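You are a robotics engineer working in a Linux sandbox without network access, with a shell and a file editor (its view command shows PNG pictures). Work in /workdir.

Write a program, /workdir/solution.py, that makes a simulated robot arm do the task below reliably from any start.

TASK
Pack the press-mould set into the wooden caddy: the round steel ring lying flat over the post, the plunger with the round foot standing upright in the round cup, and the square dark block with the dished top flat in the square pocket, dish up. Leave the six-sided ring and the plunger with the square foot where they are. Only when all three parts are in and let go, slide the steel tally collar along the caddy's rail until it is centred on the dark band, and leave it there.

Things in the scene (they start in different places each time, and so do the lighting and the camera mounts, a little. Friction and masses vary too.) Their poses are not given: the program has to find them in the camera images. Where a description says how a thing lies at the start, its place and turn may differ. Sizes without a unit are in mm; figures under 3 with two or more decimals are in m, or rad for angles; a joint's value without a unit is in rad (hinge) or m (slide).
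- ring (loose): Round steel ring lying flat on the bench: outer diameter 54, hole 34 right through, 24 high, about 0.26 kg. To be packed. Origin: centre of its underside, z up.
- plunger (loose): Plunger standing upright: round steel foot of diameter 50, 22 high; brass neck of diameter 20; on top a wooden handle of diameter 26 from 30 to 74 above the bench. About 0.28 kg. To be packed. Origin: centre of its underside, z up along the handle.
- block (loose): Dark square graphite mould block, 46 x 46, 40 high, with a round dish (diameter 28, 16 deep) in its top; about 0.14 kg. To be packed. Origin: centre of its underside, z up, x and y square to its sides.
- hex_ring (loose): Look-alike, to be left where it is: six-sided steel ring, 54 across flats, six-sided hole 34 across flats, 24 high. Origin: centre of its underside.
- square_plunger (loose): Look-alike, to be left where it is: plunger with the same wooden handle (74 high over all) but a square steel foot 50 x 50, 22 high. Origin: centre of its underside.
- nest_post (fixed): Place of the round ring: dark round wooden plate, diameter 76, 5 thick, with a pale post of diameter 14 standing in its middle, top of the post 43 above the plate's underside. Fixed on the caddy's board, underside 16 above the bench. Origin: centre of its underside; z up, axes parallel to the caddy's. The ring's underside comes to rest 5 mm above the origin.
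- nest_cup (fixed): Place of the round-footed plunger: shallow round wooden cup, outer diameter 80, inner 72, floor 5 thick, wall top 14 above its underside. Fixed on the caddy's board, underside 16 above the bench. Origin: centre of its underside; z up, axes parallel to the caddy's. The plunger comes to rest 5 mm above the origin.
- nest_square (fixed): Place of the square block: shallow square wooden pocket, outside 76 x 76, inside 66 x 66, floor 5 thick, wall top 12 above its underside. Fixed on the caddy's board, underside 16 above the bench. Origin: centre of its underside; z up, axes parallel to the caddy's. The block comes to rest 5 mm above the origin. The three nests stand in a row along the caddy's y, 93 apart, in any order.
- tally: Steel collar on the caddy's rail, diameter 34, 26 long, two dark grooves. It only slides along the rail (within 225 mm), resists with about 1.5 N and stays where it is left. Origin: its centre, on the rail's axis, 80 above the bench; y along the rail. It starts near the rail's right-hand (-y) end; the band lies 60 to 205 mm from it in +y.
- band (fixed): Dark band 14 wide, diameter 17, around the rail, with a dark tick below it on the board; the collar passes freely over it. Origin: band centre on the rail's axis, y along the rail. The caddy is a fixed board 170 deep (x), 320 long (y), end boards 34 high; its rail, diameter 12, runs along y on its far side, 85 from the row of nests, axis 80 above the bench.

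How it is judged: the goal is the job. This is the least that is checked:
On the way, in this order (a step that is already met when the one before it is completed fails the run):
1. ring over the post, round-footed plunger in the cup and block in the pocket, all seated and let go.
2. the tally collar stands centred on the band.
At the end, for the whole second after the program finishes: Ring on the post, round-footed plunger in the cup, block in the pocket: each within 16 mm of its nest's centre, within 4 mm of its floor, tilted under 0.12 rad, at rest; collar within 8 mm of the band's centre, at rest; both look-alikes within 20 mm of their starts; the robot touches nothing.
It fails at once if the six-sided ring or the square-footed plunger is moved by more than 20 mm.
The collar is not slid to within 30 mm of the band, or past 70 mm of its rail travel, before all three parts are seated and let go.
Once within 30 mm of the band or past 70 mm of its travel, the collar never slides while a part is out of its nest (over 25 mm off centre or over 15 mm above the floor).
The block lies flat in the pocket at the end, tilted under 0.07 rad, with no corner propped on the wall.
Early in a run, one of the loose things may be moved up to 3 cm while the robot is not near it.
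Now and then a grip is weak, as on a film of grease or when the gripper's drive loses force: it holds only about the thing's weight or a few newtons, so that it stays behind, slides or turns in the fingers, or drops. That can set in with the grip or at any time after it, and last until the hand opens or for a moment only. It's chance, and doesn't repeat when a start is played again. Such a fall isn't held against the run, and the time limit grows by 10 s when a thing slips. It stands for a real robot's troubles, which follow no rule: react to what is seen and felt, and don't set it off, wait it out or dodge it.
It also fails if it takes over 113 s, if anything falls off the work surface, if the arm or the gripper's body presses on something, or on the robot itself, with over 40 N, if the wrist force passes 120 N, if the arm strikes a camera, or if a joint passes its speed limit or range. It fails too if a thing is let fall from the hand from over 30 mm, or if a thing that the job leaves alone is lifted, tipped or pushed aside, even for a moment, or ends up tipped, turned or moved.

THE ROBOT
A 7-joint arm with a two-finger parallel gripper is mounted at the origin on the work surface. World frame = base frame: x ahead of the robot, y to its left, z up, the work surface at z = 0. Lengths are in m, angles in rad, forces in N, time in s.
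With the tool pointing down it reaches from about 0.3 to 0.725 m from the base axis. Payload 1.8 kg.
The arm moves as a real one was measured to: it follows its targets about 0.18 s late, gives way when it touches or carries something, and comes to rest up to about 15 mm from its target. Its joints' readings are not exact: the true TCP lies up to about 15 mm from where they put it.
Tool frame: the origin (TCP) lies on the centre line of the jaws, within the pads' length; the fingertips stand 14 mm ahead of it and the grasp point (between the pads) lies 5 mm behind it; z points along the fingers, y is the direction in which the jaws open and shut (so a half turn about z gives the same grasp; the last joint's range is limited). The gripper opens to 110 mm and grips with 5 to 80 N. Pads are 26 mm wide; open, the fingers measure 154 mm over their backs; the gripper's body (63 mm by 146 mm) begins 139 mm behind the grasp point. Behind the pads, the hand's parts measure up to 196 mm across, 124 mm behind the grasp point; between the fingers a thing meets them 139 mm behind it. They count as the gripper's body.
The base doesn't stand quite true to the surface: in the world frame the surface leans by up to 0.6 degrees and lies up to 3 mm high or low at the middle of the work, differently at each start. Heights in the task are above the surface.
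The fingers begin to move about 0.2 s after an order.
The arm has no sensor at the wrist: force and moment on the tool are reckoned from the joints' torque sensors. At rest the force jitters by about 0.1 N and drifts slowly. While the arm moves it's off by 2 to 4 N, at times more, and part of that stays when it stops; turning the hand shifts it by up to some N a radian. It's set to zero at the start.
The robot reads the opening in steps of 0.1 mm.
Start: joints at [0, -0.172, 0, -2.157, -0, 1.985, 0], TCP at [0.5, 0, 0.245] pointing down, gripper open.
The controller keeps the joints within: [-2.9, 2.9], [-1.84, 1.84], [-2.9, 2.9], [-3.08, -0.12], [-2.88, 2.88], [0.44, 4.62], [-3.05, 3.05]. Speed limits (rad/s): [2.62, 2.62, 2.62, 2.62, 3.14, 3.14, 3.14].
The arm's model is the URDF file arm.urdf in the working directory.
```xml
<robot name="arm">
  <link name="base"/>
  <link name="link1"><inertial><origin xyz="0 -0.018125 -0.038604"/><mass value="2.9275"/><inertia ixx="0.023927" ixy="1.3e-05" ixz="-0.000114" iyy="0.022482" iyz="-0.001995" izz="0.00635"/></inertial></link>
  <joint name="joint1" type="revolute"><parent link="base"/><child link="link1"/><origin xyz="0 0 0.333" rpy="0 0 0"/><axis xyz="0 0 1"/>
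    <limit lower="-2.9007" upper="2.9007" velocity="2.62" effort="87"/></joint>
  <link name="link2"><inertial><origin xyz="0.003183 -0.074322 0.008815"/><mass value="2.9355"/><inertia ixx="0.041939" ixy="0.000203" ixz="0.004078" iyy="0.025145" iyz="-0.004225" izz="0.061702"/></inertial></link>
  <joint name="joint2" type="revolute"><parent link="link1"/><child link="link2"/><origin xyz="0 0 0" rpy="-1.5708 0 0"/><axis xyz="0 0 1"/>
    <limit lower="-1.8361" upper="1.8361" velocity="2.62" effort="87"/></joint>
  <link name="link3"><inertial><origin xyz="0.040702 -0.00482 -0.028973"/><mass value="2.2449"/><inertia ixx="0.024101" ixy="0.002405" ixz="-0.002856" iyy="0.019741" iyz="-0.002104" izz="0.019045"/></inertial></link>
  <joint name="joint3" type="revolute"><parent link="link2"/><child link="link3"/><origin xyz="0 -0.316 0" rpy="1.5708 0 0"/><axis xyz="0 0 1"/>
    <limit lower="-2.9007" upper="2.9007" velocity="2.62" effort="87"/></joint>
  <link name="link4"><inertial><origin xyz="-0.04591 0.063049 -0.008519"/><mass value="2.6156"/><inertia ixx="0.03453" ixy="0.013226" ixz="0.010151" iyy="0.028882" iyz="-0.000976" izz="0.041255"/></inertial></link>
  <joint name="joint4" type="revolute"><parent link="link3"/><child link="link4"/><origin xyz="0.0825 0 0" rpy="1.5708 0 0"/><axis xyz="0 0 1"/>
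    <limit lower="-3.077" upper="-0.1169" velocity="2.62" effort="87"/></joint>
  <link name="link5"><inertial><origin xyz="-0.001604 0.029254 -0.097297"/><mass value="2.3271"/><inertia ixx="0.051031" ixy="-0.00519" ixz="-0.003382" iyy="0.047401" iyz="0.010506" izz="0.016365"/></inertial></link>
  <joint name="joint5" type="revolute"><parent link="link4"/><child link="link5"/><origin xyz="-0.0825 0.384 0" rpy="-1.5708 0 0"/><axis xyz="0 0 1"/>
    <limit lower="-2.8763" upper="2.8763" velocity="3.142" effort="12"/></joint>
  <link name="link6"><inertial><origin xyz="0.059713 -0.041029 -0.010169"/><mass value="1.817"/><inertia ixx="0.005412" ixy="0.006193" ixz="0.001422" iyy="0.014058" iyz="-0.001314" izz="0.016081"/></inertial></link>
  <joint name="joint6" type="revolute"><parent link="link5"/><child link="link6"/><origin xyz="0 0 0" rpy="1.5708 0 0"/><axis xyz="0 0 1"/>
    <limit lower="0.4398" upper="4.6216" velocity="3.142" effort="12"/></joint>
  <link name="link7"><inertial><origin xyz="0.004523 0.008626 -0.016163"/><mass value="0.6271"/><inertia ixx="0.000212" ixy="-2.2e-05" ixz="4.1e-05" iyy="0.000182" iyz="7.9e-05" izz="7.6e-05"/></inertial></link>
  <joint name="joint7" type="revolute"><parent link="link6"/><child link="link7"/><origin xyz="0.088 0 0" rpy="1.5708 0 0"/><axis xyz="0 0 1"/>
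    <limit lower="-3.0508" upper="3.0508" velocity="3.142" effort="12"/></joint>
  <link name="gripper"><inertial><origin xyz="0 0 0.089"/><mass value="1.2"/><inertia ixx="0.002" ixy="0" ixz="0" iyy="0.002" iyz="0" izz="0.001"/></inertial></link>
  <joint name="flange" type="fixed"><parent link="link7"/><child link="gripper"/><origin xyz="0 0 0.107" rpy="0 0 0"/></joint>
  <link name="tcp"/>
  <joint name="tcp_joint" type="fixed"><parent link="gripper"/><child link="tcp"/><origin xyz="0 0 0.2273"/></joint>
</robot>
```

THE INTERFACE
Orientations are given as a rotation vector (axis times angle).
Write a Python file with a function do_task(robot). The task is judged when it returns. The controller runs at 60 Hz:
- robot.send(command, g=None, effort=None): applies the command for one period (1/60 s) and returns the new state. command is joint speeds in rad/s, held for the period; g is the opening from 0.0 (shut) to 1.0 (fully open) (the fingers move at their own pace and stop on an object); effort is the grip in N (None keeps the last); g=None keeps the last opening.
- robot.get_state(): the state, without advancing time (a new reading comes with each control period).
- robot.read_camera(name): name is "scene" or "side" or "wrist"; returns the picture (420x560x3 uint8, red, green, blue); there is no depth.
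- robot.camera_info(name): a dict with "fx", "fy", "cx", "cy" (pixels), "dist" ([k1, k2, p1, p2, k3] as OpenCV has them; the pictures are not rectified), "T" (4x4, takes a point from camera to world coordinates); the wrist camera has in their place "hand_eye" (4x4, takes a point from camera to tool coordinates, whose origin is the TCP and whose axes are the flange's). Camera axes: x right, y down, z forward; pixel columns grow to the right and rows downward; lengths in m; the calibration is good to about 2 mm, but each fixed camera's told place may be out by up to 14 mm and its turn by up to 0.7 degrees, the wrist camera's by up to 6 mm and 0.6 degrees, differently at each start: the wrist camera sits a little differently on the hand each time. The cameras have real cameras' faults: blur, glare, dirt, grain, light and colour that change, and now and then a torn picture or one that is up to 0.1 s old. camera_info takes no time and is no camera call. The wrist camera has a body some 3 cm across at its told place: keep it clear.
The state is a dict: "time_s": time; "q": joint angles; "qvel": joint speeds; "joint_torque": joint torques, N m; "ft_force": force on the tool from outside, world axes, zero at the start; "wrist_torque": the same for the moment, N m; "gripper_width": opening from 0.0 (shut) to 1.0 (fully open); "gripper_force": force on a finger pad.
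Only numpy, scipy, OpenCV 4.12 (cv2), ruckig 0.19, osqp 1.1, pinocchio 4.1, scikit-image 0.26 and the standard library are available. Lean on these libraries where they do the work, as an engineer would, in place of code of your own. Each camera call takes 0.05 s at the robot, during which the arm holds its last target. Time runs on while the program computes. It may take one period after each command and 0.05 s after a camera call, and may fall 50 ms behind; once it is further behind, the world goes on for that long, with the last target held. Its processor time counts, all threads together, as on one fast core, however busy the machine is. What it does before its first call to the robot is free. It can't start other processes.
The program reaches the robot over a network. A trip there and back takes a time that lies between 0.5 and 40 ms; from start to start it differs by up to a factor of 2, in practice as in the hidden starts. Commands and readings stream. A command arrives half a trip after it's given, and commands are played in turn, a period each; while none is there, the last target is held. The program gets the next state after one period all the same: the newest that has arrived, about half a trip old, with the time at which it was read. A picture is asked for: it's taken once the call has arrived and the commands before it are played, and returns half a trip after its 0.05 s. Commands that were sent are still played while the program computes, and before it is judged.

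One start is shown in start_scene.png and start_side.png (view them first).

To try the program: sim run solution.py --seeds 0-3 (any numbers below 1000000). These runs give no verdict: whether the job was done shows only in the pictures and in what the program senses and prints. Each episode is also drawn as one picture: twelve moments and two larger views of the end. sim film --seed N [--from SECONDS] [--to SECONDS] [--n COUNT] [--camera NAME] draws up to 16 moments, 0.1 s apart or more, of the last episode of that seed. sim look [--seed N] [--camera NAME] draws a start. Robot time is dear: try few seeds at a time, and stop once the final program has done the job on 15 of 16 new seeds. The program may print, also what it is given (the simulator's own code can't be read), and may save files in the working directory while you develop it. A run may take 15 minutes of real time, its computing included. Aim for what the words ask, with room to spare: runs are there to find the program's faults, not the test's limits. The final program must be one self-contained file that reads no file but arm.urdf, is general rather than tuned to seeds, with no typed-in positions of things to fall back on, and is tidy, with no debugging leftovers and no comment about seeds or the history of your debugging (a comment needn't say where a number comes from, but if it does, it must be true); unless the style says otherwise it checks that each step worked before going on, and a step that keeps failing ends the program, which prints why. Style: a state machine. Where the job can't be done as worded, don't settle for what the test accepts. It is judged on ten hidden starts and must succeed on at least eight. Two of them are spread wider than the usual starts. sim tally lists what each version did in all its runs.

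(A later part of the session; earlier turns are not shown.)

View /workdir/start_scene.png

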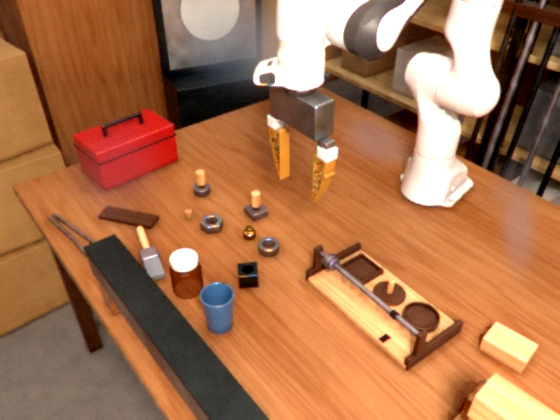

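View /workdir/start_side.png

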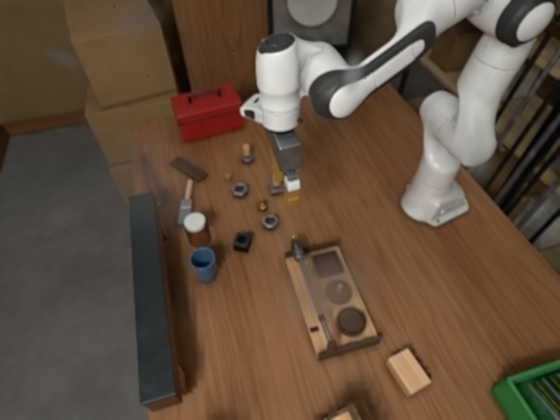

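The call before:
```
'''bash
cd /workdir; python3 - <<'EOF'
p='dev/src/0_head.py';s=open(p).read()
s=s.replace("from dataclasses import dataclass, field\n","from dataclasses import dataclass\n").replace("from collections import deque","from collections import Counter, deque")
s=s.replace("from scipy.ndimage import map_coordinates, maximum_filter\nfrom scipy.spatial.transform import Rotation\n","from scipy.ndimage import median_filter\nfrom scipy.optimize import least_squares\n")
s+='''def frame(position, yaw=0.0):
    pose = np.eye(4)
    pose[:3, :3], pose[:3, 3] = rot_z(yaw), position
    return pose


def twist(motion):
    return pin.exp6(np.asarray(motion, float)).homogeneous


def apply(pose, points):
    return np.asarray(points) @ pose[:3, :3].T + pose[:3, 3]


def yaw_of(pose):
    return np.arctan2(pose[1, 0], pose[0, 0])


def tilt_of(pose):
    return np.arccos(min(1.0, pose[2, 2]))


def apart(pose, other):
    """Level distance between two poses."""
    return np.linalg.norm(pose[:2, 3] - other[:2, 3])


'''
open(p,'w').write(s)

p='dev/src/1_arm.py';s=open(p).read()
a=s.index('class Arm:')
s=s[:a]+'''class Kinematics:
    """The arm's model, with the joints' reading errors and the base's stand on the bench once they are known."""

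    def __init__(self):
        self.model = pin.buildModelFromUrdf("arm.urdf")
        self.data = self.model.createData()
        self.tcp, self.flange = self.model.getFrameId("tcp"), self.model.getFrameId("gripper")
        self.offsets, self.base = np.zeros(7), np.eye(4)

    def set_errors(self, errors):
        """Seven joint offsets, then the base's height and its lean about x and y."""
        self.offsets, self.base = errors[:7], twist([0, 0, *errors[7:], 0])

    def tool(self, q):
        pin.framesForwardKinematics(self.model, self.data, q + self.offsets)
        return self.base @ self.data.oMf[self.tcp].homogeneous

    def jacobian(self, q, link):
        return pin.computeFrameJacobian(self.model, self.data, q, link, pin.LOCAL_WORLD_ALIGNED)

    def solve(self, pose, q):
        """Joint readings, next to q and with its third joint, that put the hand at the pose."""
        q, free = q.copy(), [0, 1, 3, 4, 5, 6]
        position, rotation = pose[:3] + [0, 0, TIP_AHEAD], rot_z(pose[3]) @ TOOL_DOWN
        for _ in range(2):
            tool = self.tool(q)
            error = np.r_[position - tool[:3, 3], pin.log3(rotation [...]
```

View /workdir/dev/m0.png

```text
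dev/data/c0.pkl True ('ring', 'plunger', 'block') 0.71
   ring [ 0.463  -0.4412] [(0.9, -0.71)] BAD []
   hex_ring [ 0.4798 -0.2171] [(0.87, -0.7), (0.83, -0.57), (0.83, -0.75)] BAD []
   plunger [0.5006 0.0547] [(0.68, 0.17), (0.61, 0.18), (0.7, 0.2), (0.61, 0.2), (0.57, 0.14), (0.58, 0.05), (0.54, 0.14), (0.61, 0.17)] BAD []
   square_plunger [ 0.4889 -0.0704] [(0.65, 0.18), (0.54, 0.18), (0.62, 0.22)] BAD []
   block [ 0.6436 -0.2607] [(0.86, -0.94), (0.87, -0.98)] BAD []
   [-0.   2.5 -0.4 -2.4 14.8 -9.4 25.4 -0.8 -1.3  0.6] 0.77 [-0.101   0.4891  0.0855  0.5746] [array([0.251 , 1.4426, 0.5428]), array([-0.5544,  2.1931,  0.1247]), array([ 1.393 , -2.1195,  1.8356])]
   ring [ 0.4528 -0.4266  0.006  -0.5   ] 0.01 [0.03  0.052 0.077] 0.0
   block [ 0.6343 -0.2567  0.014  -0.556 ] 0.02 [0.063 0.063 0.063] 0.0
   plunger [0.5039 0.0598 0.036  0.7   ] 0.17 [0.03  0.063 0.063] 0.0
   [0.1249 0.4421 0.3722 2.8437 0.4008 0.2298 0.0723 0.1124]
dev/data/c1.pkl True ('plunger', 'block', 'ring') 0.77
   ring [ 0.4797 -0.0082] [(0.95, -0.97), (0.92, -0.9), (0.92, -0.79), (0.9, -0.94), (0.7, -1.14)] BAD []
   hex_ring [ 0.5026 -0.1957] [(0.91, -0.89), (0.92, -0.77), (0.92, -0.87)] BAD []
   plunger [ 0.5651 -0.4018] [(0.73, 0.48)] BAD []
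   square_plunger [ 0.4179 -0.0828] [(0.73, 0.37)] BAD []
   block [ 0.6077 -0.217 ] [(0.88, -1.48), (0.76, -1.23), (0.85, -1.35)] BAD []
   [ -0.1  -8.8   6.3 -15.8  25.4  -9.3  16.6  -6.3  -1.5 -17.3] 0.53 [-0.0845  0.4154  0.029   0.6135] [array([-0.5344,  0.2711,  0.2599]), array([-0.5601,  0.1608, -0.2982]), array([ 0.423 , -1.1317, -0.3124])]
   ring [ 0.4591 -0.0111  0.006   1.3   ] 0.18 [0.092 0.052 0.077] 0.0
   block [ 0.5903 -0.2002  0.014   0.2014] 0.06 [0.042 0.052 0.063] 0.0
   plunger [ 0.5546 -0.3813  0.036   0.    ] 0.03 [0.03  0.052 0.063] 0.0
   [0.1244 0.44   0.3829 2.801  0.3911 0.2337 0.0669 0.1046]
dev/data/s0_6036.pkl True ('plunger', 'block', 'ring') 0.75
   ring [ 0.5866 -0.2231] [(0.9, -0.98), (0.96, -0.84), (0.77, -0.87), (0.94, -0.92), (0.9, -0.98)] BAD []
   hex_ring [ 0.489  -0.3994] [(0.81, -0.85), (0.88, -0.79)] BAD []
   plunger [ 0.5806 -0.1244] [(0.75, 0.26), (0.8, 0.32), (0.68, 0.32), (0.7, 0.21), (0.83, 0.3), (0.82, 0.3)] BAD []
   square_plunger [ 0.4439 -0.0402] [(0.72, 0.36), (0.72, 0.47), (0.78, 0.4), (0.69, 0.36), (0.72, 0.42)] BAD []
   block [0.7153 0.041 ] [(0.77, -1.42)] BAD []
   [-0.  -0.9 -3.4 -6.6 17.4 -9.2 24.3 -3.  -2.9 -4.6] 0.63 [-0.103   0.4181  0.024   0.4192] [array([0.089 , 1.4787, 1.7858]), array([0.9869, 0.9349, 0.5085]), array([1.0209, 0.1968, 1.1531])]
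   ring [ 0.5812 -0.2142  0.006  -1.1   ] 0.09 [0.063 0.063 0.077] 0.0
   block [ 0.7174  0.0444  0.014  -0.5082] 0.05 [0.063 0.052 0.063] 0.0
   plunger [ 0.572  -0.1249  0.036  -1.3   ] 0.03 [0.092 0.052 0.063] 0.0
   [0.1212 0.4158 0.3507 3.0715 0.422  0.2429 0.0767 0.1072]
dev/data/s1_6035.pkl True ('block', 'plunger', 'ring') 0.75
   ring [ 0.4111 -0.2864] [(0.92, -0.67), (0.94, -0.63), (0.8, -0.72), (0.9, -0.66)] BAD []
   hex_ring [ 0.474  -0.0296] [(0.87, -0.73), (0.82, -0.46), (0.84, -0.54), (0.88, -0.68), (0.85, -0.59), (0.84, -0.7), (0.87, -0.69), (0.83, -0.69)] BAD []
   plunger [ 0.5156 -0.327 ] [(0.73, 0.33), (0.78, 0.38)] BAD []
   square_plunger [ 0.3648 -0.4384] [(0.65, 0.16)] BAD []
   block [ 0.6686 -0.028 ] [(0.81, -0.93), (0.74, -0.52), (0.82, -0.89), (0.82, -0.77), (0.64, -0.88)] BAD []
   [ -0.2   8.1   1.9  -3.4  23.3  -8.    9.4   0.8 -15.7  -7.6] 0.6 [-0.0845  0.4269  0.064   0.5891] [array([-0.1711,  1.8998,  1.4656]), array([-0.0571,  1.6442, -1.7531]), array([ 0.5798, -0.0723,  0.0248])]
   ring [ 0.4089 -0.2686  0.006  -0.6   ] 0.03 [0.03  0.034 0.077] 0.0
   block [ 0.6519 -0.0163  0.014  -0.7843] 0.73 [0.063 0.063 0.063] 0.0
   plunger [ 0.5116 -0.3115  0.036  -0.3   ] 0.01 [0.042 0.034 0.063] 0.0
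   [0.1119 0.4248 0.3907 3.1427 0.4762 0.2217 0.0809 0.1104]
dev/data/s2_6037.pkl True ('ring', 'plunger', 'block') 0.76
   ring [ 0.6407 -0.2262] [(0.93, -1.02), (0.95, -0.91), (0.94, -1.02)] BAD []
   hex_ring [ 0.453  -0.1887] [(0.79, -0.89), (0.93, -0.96), (0.93, -0.88), (0.91, -0.98), (0.92, -0.93), (0.91, -0.93)] BAD []
   plunger [ 0.55   -0.4656] [(0.74, 0.38)] BAD [(0.46, array([ 0.51  , -0.1018])), (0.48, array([ 0.5323, -0.0997])), (0.48, array([ 0.5342, -0.0946]))]
   square_plunger [ 0.4525 -0.0765] [(0.79, 0.49), (0.72, 0.49), (0.76, 0.44), (0.76, 0.49)] BAD []
   block [0.6867 0.0685] [(0.81, -1.02), (0.78, -1.49), (0.67, -0.72)] BAD []
   [ -0.2  -1.7   1.1 -13.5  22.5  -7.8  10.5  -0.8 -16.   -5.9] 0.66 [-0.089   0.4808  0.0245  0.5165] [array([0.1881, 1.3063, 0.2221]), array([0.9533, 0.9897, 0.8593]), array([-0.5185,  0.1976,  1.6869])]
   ring [ 0.6332 -0.2107  0.006   0.7   ] 0.03 [0.042 0.04  0.077] 0.0
   block [ 0.6842  0.0835  0.014  -1.2632] 3.39 [0.1149 0.048  0.063 ] 0.0
   plunger [ 0.5397 -0.4486  0.036  -0.1   ] 0.06 [0.063 0.034 0.063] 0.0
   [0.1274 0.4317 0.3698 3.1415 0.4084 0.1889 0.0795 0.1087]
dev/data/s3_6038.pkl True ('block', 'ring', 'plunger') 0.75
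   ring [ 0.5062 -0.2788] [(0.79, -1.15), (0.95, -0.93), (0.95, -0.93), (0.81, -0.95), (0.92, -0.94), (0.89, -1.03)] BAD []
   hex_ring [ 0.5134 -0.1915] [(0.89, -0.92), (0.93, -0.87), (0.92, -1.02), (0.88, -0.9), (0.92, -0.91), (0.91, -1.07)] BAD []
   plunger [ 0.5912 -0.3324] [(0.78, 0.41)] BAD [(0.48, array([ 0.5572, -0.1122]))]
   square_plunger [ 0.4708 -0.0578] [(0.74, 0.49), (0.73, 0.61), (0.77, 0.55), (0.72, 0.52), (0.74, 0.55), (0.67, 0.52)] BAD []
   block [ 0.6993 -0.1465] [(0.8, -1.66), (0.85, -1.59)] BAD []
   [ -0.2 -14.2   5.6 -28.6  22.3  -1.   14.8   4.    5.5  -1.4] 0.67 [-0.0855  0.3905  0.0305  0.4003] [array([0.0627, 1.1728, 0.0456]), array([-1.4307, -1.5289, -2.194 ]), array([-0.0273, -0.5135, -0.1988])]
   ring [ 0.4788 -0.2565  0.006   0.3   ] 0.61 [0.063 0.052 0.077] 0.0
   block [ 0.6887 -0.136   0.014   1.0448] 0.02 [0.063 0.052 0.063] 0.0
   plunger [ 0.5825 -0.3118  0.036  -0.2   ] 0.01 [0.063 0.063 0.063] 0.0
   [0.1162 0.4611 0.391  3.1981 0.3673 0.2162 0.082  0.1079]
dev/data/s4_8175.pkl True ('block', 'ring', 'plunger') 0.78
   ring [ 0.5999 -0.3579] [(0.92, -0.77)] BAD [(0.49, array([ 0.4625, -0.0691]))]
   hex_ring [ 0.5989 -0.0418] [(0.87, -0.76), (0.88, -0.81), (0.85, -0.67), (0.87, -0.97), (0.91, -0.59)] BAD []
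   plunger [ 0.4383 -0.0871] [(0.72, 0.42), (0.78, 0.37), (0.75, 0.33), (0.64, 0.35), (0.7, 0.43)] BAD []
   square_plunger [ 0.5056 -0.2213] [(0.72, 0.34), (0.79, 0.48), (0.83, 0.41), (0.75, 0.31), (0.77, 0.45), (0.73, 0.37)] BAD []
   block [ 0.5434 -0.1069] [(0.86, -0.91), (0.78, -1.15), (0.69, -1.2), (0.85, -1.24), (0.86, -1.26), (0.88, -1.13), (0.74, -0.59)] BAD [(0.43, array([0.4991, 0.2142]))]
   [ -0.1  13.2   1.6  -7.   23.6  -7.3  21.   -4.7 -14.2 -19.4] 0.6 [-0.101   0.4645  0.081   0.5115] [array([-0.5034,  0.3734,  0.4501]), array([ 0.5022,  0.6718, -0.808 ]), array([ 0.5542, -0.8646, -0.6107])]
   ring [ 0.5894 -0.3397  0.006  -1.1   ] 0.01 [0.04  0.063 0.077] 0.0
   block [ 0.5323 -0.0997  0.014  -0.5803] 1.7 [0.092 0.052 0.063] 0.0
   plunger [ 0.4371 -0.0715  0.036  -0.1   ] 0.07 [0.03  0.063 0.063] 0.0
   [0.1207 0.3935 0.3568 3.1026 0.4028 0.2151 0.0778 0.1061]
dev/data/s5_8172.pkl True ('block', 'plunger', 'ring') 0.68
   ring [ 0.7016 -0.1876] [(0.93, -0.42), (0.9, -0.73)] BAD [(0.48, array([ 0.587, -0.124]))]
   hex_ring [0.6922 0.0553] [(0.83, -0.71), (0.79, -0.61), (0.69, -0.77)] BAD []
   plunger [ 0.5947 -0.1173] [(0.72, 0.32), (0.73, 0.36), (0.66, 0.32), (0.74, 0.35), (0.79, 0.33)] BAD []
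   square_plunger [ 0.4715 -0.3389] [(0.68, 0.4), (0.75, 0.41)] BAD []
   block [ 0.4602 -0.1118] [(0.69, -1.0), (0.75, -1.12), (0.82, -1.0), (0.8, -1.33), (0.75, -0.75)] BAD []
   [ -0.1   2.6  -1.   -6.9  20.1 -13.6  21.2  -0.5  -1.2  -0.1] 0.75 [-0.1005  0.4324  0.052   0.5176] [array([-0.815 , -0.2471,  1.4872]), array([-0.4397, -0.3671,  0.1744]), array([ 1.8831, -0.8994, -0.1838])]
   ring [ 0.6755 -0.1859  0.006   0.    ] 0.48 [0.063 0.034 0.077] 0.0
   block [ 0.4434 -0.1005  0.014   0.0123] 0.56 [0.052 0.052 0.063] 0.0
   plunger [ 0.5865 -0.1094  0.036  -1.1   ] 0.09 [0.063 0.034 0.063] 0.0
   [0.1139 0.441  0.4025 3.0592 0.4021 0.1866 0.0792 0.101 ]
```

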